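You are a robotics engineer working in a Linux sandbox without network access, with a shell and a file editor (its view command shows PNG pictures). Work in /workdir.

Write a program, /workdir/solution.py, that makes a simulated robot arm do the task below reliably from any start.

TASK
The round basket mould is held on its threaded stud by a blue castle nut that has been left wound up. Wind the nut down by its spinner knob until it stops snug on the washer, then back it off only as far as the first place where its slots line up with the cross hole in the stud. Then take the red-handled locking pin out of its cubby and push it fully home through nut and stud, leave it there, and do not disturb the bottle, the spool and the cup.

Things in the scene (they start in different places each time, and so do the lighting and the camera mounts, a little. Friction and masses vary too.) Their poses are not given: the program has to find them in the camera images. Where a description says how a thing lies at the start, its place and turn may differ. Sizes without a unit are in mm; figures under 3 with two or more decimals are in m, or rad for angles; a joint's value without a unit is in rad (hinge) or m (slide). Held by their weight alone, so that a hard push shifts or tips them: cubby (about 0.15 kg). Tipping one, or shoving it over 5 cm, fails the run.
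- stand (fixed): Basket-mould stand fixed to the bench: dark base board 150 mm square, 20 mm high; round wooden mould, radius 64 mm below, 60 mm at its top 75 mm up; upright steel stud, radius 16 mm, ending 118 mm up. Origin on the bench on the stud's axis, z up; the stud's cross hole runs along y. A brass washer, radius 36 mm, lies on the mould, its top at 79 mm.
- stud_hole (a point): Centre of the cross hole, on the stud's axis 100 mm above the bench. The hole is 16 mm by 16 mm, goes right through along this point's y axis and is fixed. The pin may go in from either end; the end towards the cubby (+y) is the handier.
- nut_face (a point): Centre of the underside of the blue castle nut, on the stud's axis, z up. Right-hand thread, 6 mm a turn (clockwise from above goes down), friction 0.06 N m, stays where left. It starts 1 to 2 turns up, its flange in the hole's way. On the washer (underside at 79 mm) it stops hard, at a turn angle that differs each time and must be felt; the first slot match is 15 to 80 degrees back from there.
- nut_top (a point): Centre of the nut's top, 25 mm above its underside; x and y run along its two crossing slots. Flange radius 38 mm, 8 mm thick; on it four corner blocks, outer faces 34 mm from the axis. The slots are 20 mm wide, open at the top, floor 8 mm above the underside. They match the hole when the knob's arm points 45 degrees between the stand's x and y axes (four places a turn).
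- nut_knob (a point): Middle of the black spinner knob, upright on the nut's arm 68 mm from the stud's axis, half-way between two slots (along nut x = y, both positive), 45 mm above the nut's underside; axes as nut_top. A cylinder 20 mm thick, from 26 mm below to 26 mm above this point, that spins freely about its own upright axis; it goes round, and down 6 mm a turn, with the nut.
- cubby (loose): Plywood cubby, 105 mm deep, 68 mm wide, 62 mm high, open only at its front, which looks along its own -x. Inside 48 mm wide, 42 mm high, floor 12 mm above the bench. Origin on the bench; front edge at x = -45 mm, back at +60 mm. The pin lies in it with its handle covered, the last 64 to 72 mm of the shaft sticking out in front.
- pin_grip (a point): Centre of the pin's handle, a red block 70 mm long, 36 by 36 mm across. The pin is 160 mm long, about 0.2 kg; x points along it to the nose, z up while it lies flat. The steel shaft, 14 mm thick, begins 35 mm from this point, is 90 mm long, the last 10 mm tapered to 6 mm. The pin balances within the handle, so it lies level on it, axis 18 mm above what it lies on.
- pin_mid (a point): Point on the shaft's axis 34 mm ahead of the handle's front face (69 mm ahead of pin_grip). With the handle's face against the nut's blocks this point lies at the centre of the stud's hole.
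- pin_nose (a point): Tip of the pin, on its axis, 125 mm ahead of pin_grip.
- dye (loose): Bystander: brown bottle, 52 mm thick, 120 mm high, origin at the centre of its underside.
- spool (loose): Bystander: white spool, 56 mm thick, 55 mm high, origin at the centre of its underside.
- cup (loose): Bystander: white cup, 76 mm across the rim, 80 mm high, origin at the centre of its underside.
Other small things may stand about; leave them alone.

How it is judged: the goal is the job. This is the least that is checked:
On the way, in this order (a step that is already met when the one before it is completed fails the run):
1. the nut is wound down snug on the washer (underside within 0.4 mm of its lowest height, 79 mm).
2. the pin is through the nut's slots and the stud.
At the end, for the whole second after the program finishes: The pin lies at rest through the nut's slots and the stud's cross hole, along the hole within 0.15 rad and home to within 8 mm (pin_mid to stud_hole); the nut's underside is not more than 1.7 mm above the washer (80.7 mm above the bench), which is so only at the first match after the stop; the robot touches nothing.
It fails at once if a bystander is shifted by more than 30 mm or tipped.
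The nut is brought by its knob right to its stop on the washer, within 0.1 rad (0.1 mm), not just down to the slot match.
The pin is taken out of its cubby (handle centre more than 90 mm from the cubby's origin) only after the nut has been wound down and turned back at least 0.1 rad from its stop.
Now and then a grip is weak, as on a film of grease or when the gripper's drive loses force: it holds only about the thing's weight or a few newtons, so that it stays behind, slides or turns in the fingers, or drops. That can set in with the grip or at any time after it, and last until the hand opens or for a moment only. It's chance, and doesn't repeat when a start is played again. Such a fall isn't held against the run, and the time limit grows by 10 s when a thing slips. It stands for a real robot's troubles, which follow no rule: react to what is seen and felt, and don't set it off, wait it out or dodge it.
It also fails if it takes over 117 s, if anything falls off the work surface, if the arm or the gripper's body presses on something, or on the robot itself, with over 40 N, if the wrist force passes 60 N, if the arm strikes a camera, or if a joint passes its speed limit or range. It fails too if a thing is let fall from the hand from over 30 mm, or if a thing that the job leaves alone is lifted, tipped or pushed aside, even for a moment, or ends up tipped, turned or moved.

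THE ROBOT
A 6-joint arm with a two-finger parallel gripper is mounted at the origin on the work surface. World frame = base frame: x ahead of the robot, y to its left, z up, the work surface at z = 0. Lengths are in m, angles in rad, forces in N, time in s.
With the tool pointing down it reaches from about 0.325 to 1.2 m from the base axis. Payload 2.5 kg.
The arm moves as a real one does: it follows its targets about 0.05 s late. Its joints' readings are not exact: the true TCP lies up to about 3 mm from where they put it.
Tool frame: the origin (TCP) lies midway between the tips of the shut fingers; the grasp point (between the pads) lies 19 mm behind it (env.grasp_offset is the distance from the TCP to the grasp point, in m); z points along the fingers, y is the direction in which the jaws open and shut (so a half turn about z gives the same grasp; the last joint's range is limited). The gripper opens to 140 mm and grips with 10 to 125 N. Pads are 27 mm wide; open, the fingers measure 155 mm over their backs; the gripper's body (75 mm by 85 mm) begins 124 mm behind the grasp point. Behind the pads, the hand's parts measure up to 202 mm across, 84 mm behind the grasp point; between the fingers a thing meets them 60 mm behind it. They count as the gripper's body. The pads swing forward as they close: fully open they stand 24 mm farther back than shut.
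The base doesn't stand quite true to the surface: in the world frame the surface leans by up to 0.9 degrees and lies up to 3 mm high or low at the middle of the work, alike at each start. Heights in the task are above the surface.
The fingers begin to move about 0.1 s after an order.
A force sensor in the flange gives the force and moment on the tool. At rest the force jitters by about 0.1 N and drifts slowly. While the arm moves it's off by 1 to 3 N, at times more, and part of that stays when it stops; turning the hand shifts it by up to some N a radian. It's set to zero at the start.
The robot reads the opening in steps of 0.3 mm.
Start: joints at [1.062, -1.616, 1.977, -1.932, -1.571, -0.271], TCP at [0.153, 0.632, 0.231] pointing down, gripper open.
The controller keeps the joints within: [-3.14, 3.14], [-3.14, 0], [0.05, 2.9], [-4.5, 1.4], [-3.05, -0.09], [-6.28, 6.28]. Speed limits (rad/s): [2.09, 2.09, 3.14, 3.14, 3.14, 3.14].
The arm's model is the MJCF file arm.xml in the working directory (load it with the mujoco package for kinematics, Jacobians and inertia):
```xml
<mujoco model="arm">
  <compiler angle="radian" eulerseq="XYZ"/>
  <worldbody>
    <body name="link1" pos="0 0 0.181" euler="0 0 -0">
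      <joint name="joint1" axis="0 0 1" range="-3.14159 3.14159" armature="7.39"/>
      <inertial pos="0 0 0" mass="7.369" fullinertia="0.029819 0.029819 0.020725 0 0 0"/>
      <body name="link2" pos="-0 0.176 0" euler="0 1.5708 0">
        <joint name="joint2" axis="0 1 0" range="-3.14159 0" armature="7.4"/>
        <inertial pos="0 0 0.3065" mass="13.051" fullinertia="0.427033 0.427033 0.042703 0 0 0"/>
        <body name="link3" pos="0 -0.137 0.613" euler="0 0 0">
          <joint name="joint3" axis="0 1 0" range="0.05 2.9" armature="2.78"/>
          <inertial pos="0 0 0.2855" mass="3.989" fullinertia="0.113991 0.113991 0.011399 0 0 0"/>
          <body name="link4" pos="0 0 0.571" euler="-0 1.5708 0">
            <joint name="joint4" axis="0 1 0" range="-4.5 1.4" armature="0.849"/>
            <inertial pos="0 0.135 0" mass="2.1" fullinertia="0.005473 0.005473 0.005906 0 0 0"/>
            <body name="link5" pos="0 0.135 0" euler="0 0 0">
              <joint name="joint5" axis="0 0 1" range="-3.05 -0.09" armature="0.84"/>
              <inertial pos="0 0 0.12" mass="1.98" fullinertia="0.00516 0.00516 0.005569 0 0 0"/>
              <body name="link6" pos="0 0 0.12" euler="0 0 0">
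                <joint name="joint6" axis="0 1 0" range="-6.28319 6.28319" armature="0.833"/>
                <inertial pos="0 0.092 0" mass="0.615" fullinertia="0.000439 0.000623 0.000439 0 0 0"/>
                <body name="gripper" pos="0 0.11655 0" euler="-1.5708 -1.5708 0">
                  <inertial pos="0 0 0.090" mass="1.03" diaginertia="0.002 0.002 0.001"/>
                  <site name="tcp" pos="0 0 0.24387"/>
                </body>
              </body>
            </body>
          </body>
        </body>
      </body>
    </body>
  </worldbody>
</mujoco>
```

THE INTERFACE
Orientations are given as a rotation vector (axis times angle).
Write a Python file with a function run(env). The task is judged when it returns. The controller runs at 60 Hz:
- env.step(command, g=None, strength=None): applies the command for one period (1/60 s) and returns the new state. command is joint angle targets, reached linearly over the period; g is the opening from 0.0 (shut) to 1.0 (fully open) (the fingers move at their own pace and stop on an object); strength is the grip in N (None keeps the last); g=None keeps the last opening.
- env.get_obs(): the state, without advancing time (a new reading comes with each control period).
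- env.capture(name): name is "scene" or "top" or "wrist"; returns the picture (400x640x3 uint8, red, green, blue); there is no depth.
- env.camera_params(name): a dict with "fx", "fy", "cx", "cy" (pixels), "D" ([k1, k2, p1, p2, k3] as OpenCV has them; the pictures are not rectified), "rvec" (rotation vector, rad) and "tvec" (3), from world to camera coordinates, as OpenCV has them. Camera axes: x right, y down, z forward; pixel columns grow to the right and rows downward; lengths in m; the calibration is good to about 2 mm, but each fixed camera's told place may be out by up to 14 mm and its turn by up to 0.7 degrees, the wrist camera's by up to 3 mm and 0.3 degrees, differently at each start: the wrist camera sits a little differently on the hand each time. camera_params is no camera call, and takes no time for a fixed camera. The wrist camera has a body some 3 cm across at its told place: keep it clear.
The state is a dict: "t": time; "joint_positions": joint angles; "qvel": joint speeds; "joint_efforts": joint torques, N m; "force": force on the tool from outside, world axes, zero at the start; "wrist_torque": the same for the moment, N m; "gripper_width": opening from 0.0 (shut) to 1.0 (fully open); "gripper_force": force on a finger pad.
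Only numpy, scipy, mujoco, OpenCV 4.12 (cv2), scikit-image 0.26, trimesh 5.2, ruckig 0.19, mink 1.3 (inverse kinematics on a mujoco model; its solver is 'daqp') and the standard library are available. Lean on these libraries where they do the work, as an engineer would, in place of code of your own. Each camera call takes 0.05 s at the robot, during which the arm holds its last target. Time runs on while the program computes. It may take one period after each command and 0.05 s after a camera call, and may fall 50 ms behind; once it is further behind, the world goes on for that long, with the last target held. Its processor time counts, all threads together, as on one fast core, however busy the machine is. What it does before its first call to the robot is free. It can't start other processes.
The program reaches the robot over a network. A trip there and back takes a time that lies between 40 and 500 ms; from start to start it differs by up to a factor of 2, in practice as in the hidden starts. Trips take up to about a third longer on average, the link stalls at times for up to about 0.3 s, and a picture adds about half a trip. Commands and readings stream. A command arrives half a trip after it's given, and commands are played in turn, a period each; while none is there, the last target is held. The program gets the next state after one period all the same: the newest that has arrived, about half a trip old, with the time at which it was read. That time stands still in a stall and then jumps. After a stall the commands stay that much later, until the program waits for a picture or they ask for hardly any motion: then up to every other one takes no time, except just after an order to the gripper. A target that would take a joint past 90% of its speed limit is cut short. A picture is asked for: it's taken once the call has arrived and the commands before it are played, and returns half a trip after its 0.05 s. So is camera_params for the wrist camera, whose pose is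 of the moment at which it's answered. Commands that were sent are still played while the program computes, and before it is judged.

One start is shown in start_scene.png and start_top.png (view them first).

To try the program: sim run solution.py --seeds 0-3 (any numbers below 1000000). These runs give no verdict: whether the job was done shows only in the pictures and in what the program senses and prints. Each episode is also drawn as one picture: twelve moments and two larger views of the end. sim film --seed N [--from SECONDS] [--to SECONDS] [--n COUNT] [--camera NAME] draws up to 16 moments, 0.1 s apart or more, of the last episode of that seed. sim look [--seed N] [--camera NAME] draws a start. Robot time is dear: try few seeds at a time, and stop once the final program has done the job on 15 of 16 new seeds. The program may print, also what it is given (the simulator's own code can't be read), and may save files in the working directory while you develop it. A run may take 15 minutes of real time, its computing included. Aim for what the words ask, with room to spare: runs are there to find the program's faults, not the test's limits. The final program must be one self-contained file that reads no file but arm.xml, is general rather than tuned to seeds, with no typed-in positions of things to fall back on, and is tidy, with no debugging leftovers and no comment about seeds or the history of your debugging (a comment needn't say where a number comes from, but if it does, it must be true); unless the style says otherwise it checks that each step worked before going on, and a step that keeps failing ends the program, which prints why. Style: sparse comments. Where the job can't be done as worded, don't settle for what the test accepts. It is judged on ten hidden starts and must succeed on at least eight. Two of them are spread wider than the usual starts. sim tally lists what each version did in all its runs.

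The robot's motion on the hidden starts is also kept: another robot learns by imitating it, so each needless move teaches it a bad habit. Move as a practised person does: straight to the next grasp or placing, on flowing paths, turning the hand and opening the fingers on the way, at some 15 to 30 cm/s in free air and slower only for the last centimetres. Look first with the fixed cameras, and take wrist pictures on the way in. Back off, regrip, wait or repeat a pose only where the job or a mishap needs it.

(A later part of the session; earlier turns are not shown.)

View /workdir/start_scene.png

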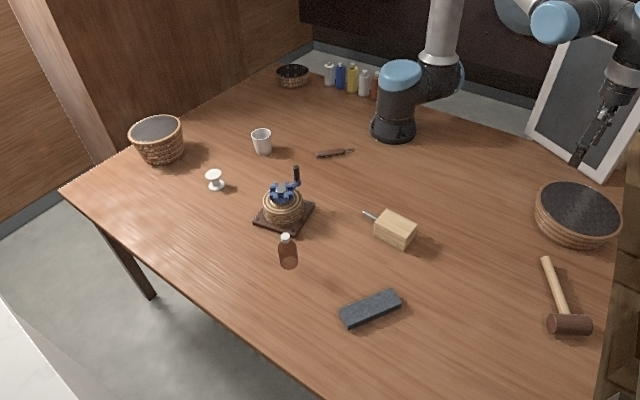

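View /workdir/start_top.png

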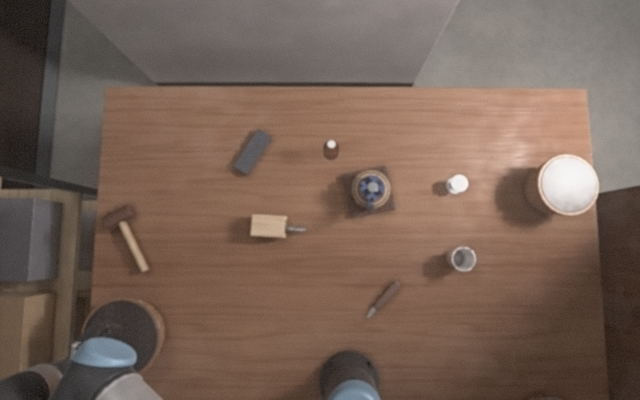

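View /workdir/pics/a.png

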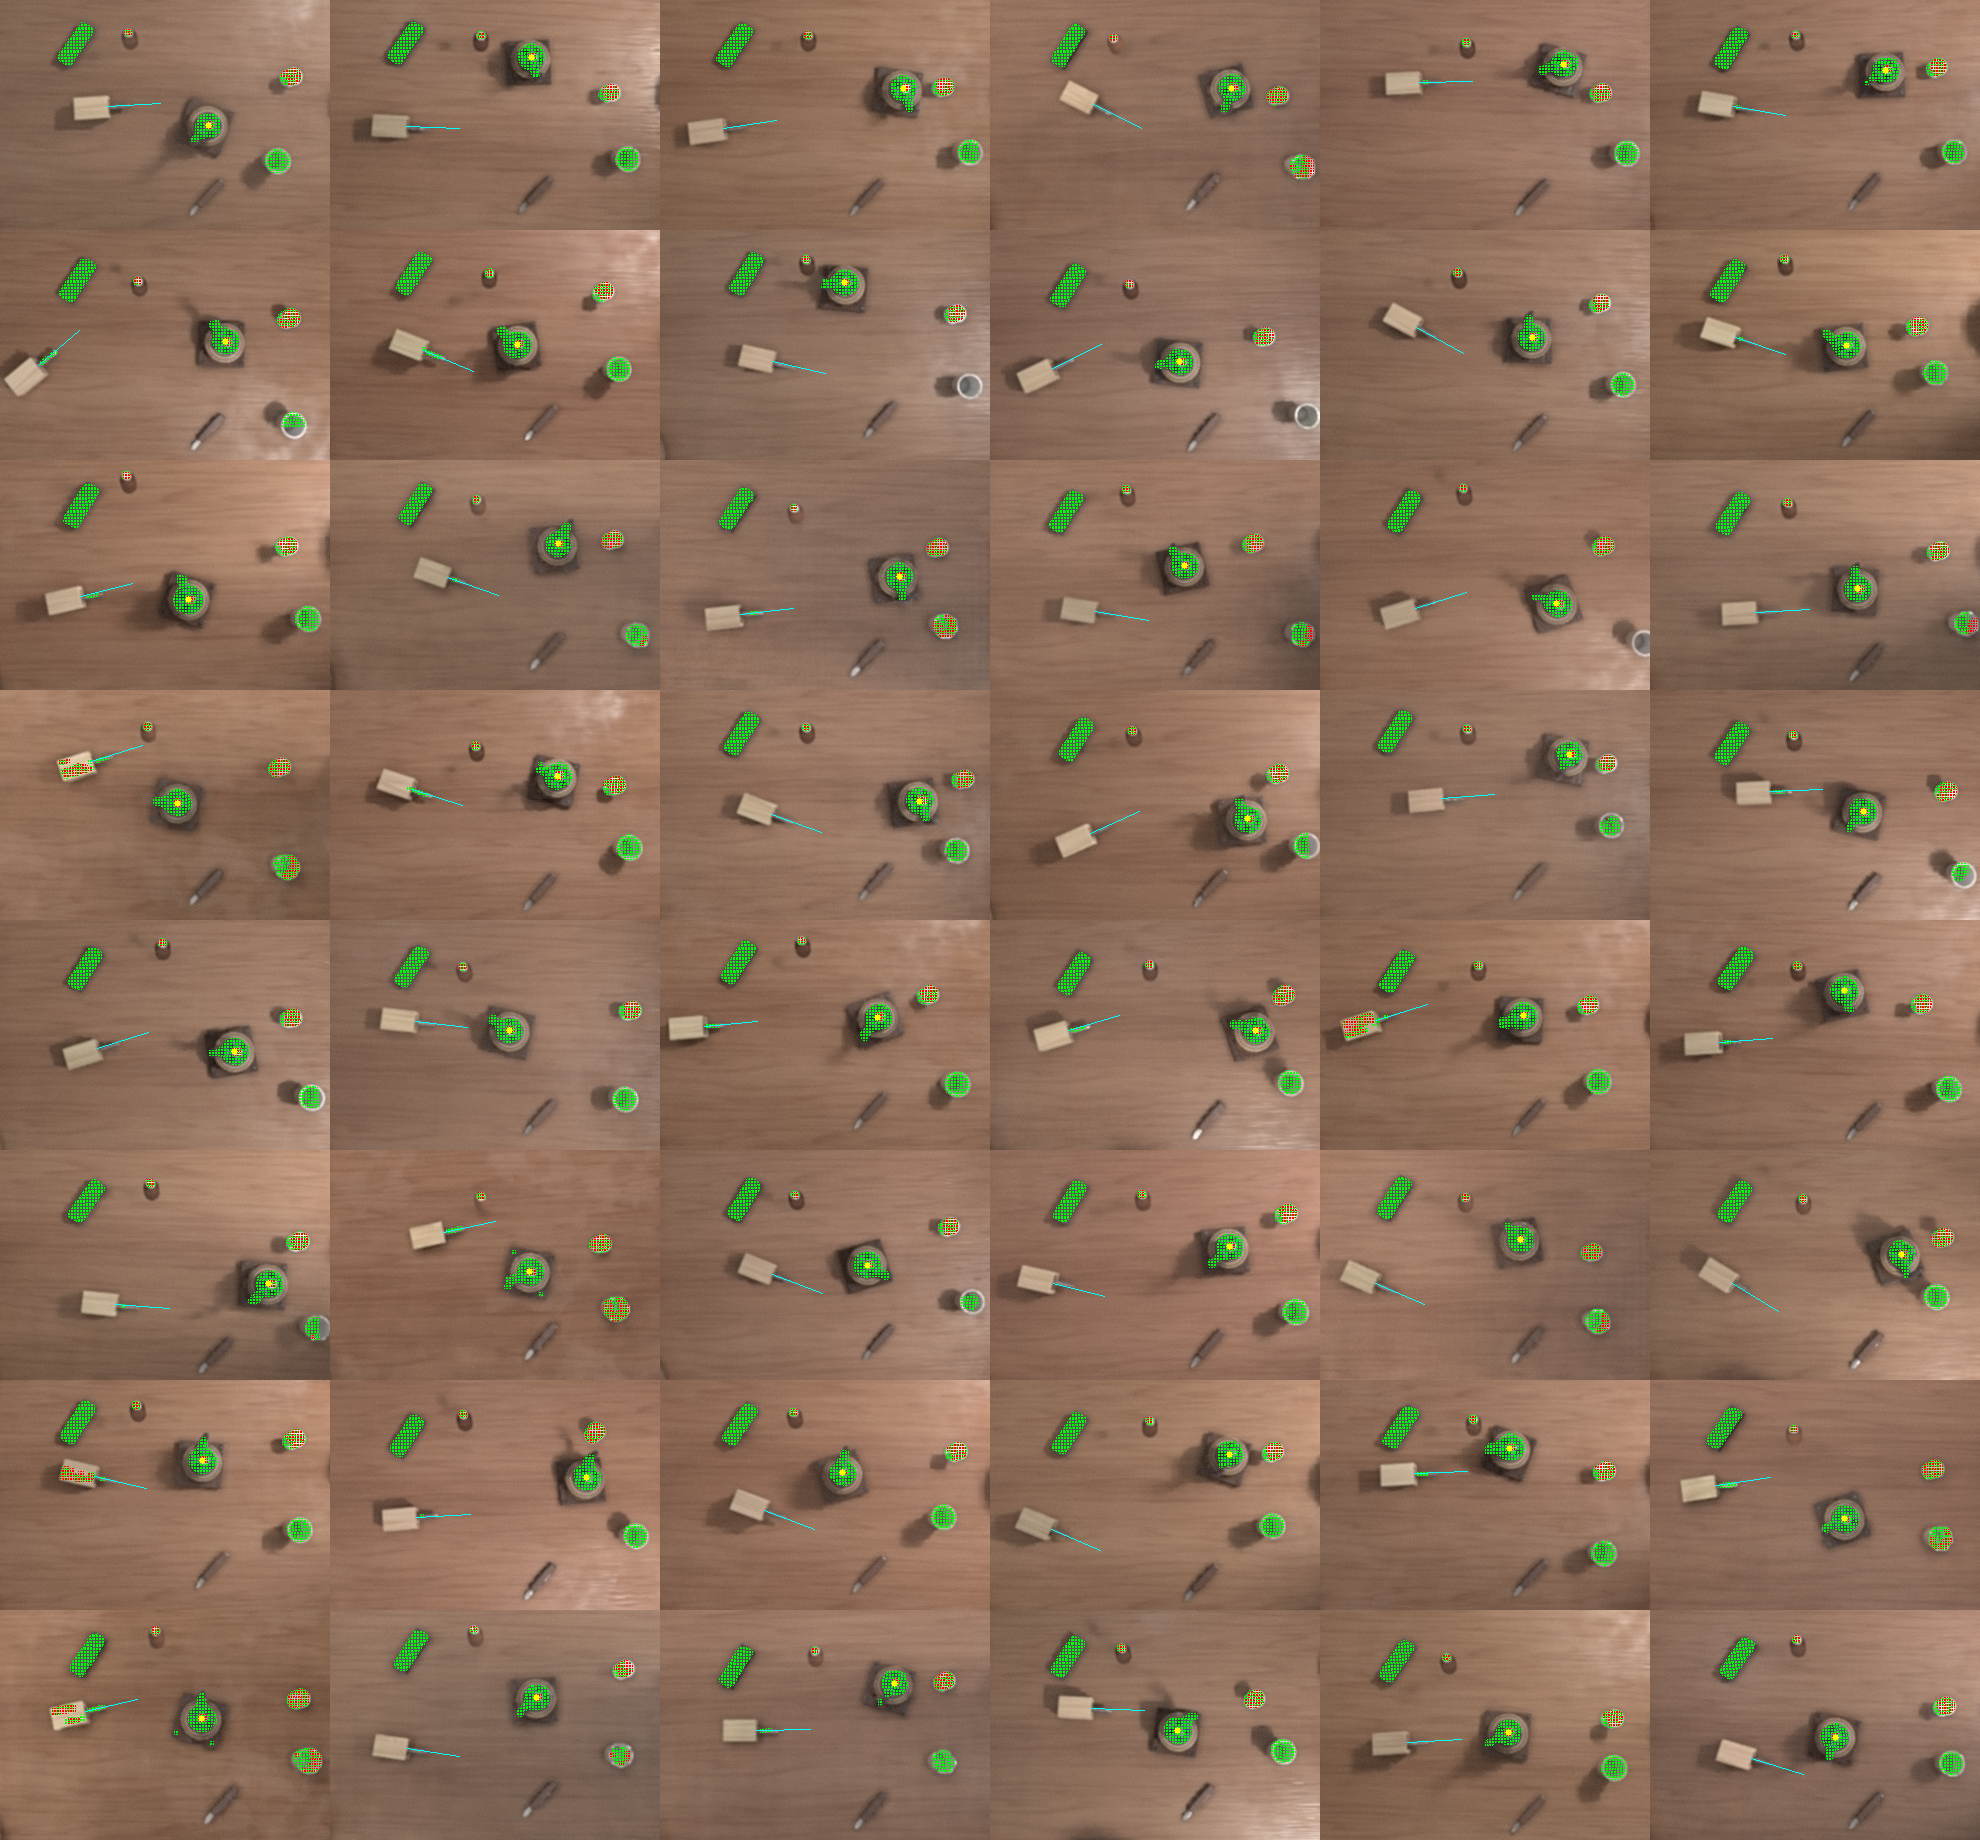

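```bash
cd /workdir; cat > hook.py <<'E'

import pickle, glob, traceback
np.set_printoptions(precision=4,suppress=True,linewidth=200)
LOG=dict(steps=[],fits=[],marks=[],views=[]); CUR={}
_step=Arm.step
def step(self,pose=None):
    _step(self,pose); o=self.obs; CUR['arm']=self
    LOG['steps'].append(np.r_[o['t'],self.pose,self.tcp,self.force,o['wrist_torque'],self.width,o['gripper_force'],o['force']])
Arm.step=step
_look=Arm.look
def look(self):
    v=_look(self); LOG['views'].append(dict(image=v.image,params=v.params,pose=(v.R,v.origin),hand=v.hand,t=self.obs['t'],tcp=self.tcp,frame=self.frame)); return v
Arm.look=look
_fit=View.fit
def fit(self,model,guess,spread,*a):
    x,f=_fit(self,model,guess,spread,*a)
    LOG['fits'].append(dict(view=len(LOG['views'])-1,name=model.__name__,guess=np.array(guess),spread=spread,x=x,found=f,args=a))
    if VERB: print('   fit',model.__name__,x,{k:round(float(v),2) for k,v in f.items()})
    return x,f
View.fit=fit
def wrapm(name):
    f=getattr(Job,name)
    def g(self,*a,**k):
        CUR['job']=self; t=self.arm.obs['t']; LOG['marks'].append((t,name,len(LOG['steps']),'in',dict(stand=self.stand.copy(),axis=np.array(getattr(self,'axis',0)),h=self.nut_height,knob=self.knob,yaw=self.stand_yaw,hold=self.hold)))
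        if VERB: print(f'{t:.1f} {name}')
        return f(self,*a,**k)
    setattr(Job,name,g)
for n in 'approach_stand take_knob wind_down crank see_stand see_cubby find_pin draw lay_down take_handle relay carry push leave_pin'.split(): wrapm(n)
_run=run
def run(env):
    try: _run(env)
    except Exception: print(traceback.format_exc())
    finally:
        LOG['steps']=np.array(LOG['steps']); pickle.dump(LOG,open(f'data/r{SEED}.pkl','wb'))
E
cat > go.sh <<'E'
#!/bin/bash
# go.sh verbose seeds...
v=$1; shift
for s in "$@"; do (cat solution.py; echo "SEED='$s$TAG';VERB=$v"; cat hook.py $EXTRA) > t_$s.py; (sim run t_$s.py --seeds $s > data/o$s$TAG.txt 2>&1; rm t_$s.py); cat data/o$s$TAG.txt | grep -v '^1 run'; done
E
chmod +x go.sh; ./go.sh 1 0
```

```text
seed 0: stopped at 47.48 s: the force at the wrist passed 60 N (47.48 s, 0.23 s of it while the program computed)
  peaks (forces smoothed over 0.04 s; joint_speed as a share of its limit): {'wrist_N': 71.43, 'joint_speed': 0.29}
  printed:
       fit model [-0.0025  0.0007 -0.0009] {'dark': 0.78}
       fit <lambda> [0.5939 0.2716 4.7677] {'ply': 0.95}
    0.6 approach_stand
    4.6 see_stand
       fit stand_model [ 0.6652 -0.0406  0.0015 -0.3505  1.6441  0.0876  0.0008 -0.0068] {'dark': 0.87, 'blue': 0.79, 'light': 1.0, 'unblue': 0.59}
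    5.0 take_knob
    6.9 wind_down
    6.9 crank
    9.7 crank
    13.0 see_stand
       fit stand_model [ 0.6642 -0.0407  0.0017 -0.3463  3.563   0.0839  0.0082 -0.003 ] {'dark': 0.97, 'blue': 0.8, 'light': 1.0, 'unblue': 0.73}
    13.4 find_pin
    13.4 see_cubby
       fit cubby_model [ 0.5867  0.2673  0.002   4.7758  0.5797  0.3199  0.0317  4.8231 -0.    ] {'ply': 1.0, 'blue': 0.73, 'red': 0.0}
    15.2 draw
    18.1 lay_down
    19.2 take_handle
    20.4 carry
       fit pin_model [ 0.7359  0.1562  0.1008 -1.9237 -0.0456] {'blue': 0.72, 'red': 0.44}
    22.4 push
    the hand ran into something; looking again
    30.1 find_pin
    33.4 see_cubby
       fit cubby_model [ 0.5867  0.2669  0.002   4.7755  0.5835  0.3493  0.0317  4.7816 -0.    ] {'ply': 1.0, 'blue': 0.3, 'red': 0.04}
    no pin is seen in the cubby; looking again
    35.1 find_pin
    38.7 see_cubby
       fit cubby_model [ 0.5867  0.2672  0.002   4.7758  0.5876  0.3268  0.0317  4.7471 -0.    ] {'ply': 1.0, 'blue': 0.39, 'red': 0.0}
    40.3 draw
    the fingers missed the pin; looking again
    41.8 find_pin
    44.3 see_cubby
       fit cubby_model [ 0.5866  0.2674  0.0021  4.7761  0.5839  0.3441  0.0317  4.7787 -0.    ] {'ply': 1.0, 'blue': 0.34, 'red': 0.0}
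    45.7 take_handle
seed 0 drawn, picture: /workdir/pics/film_12_0.png
```

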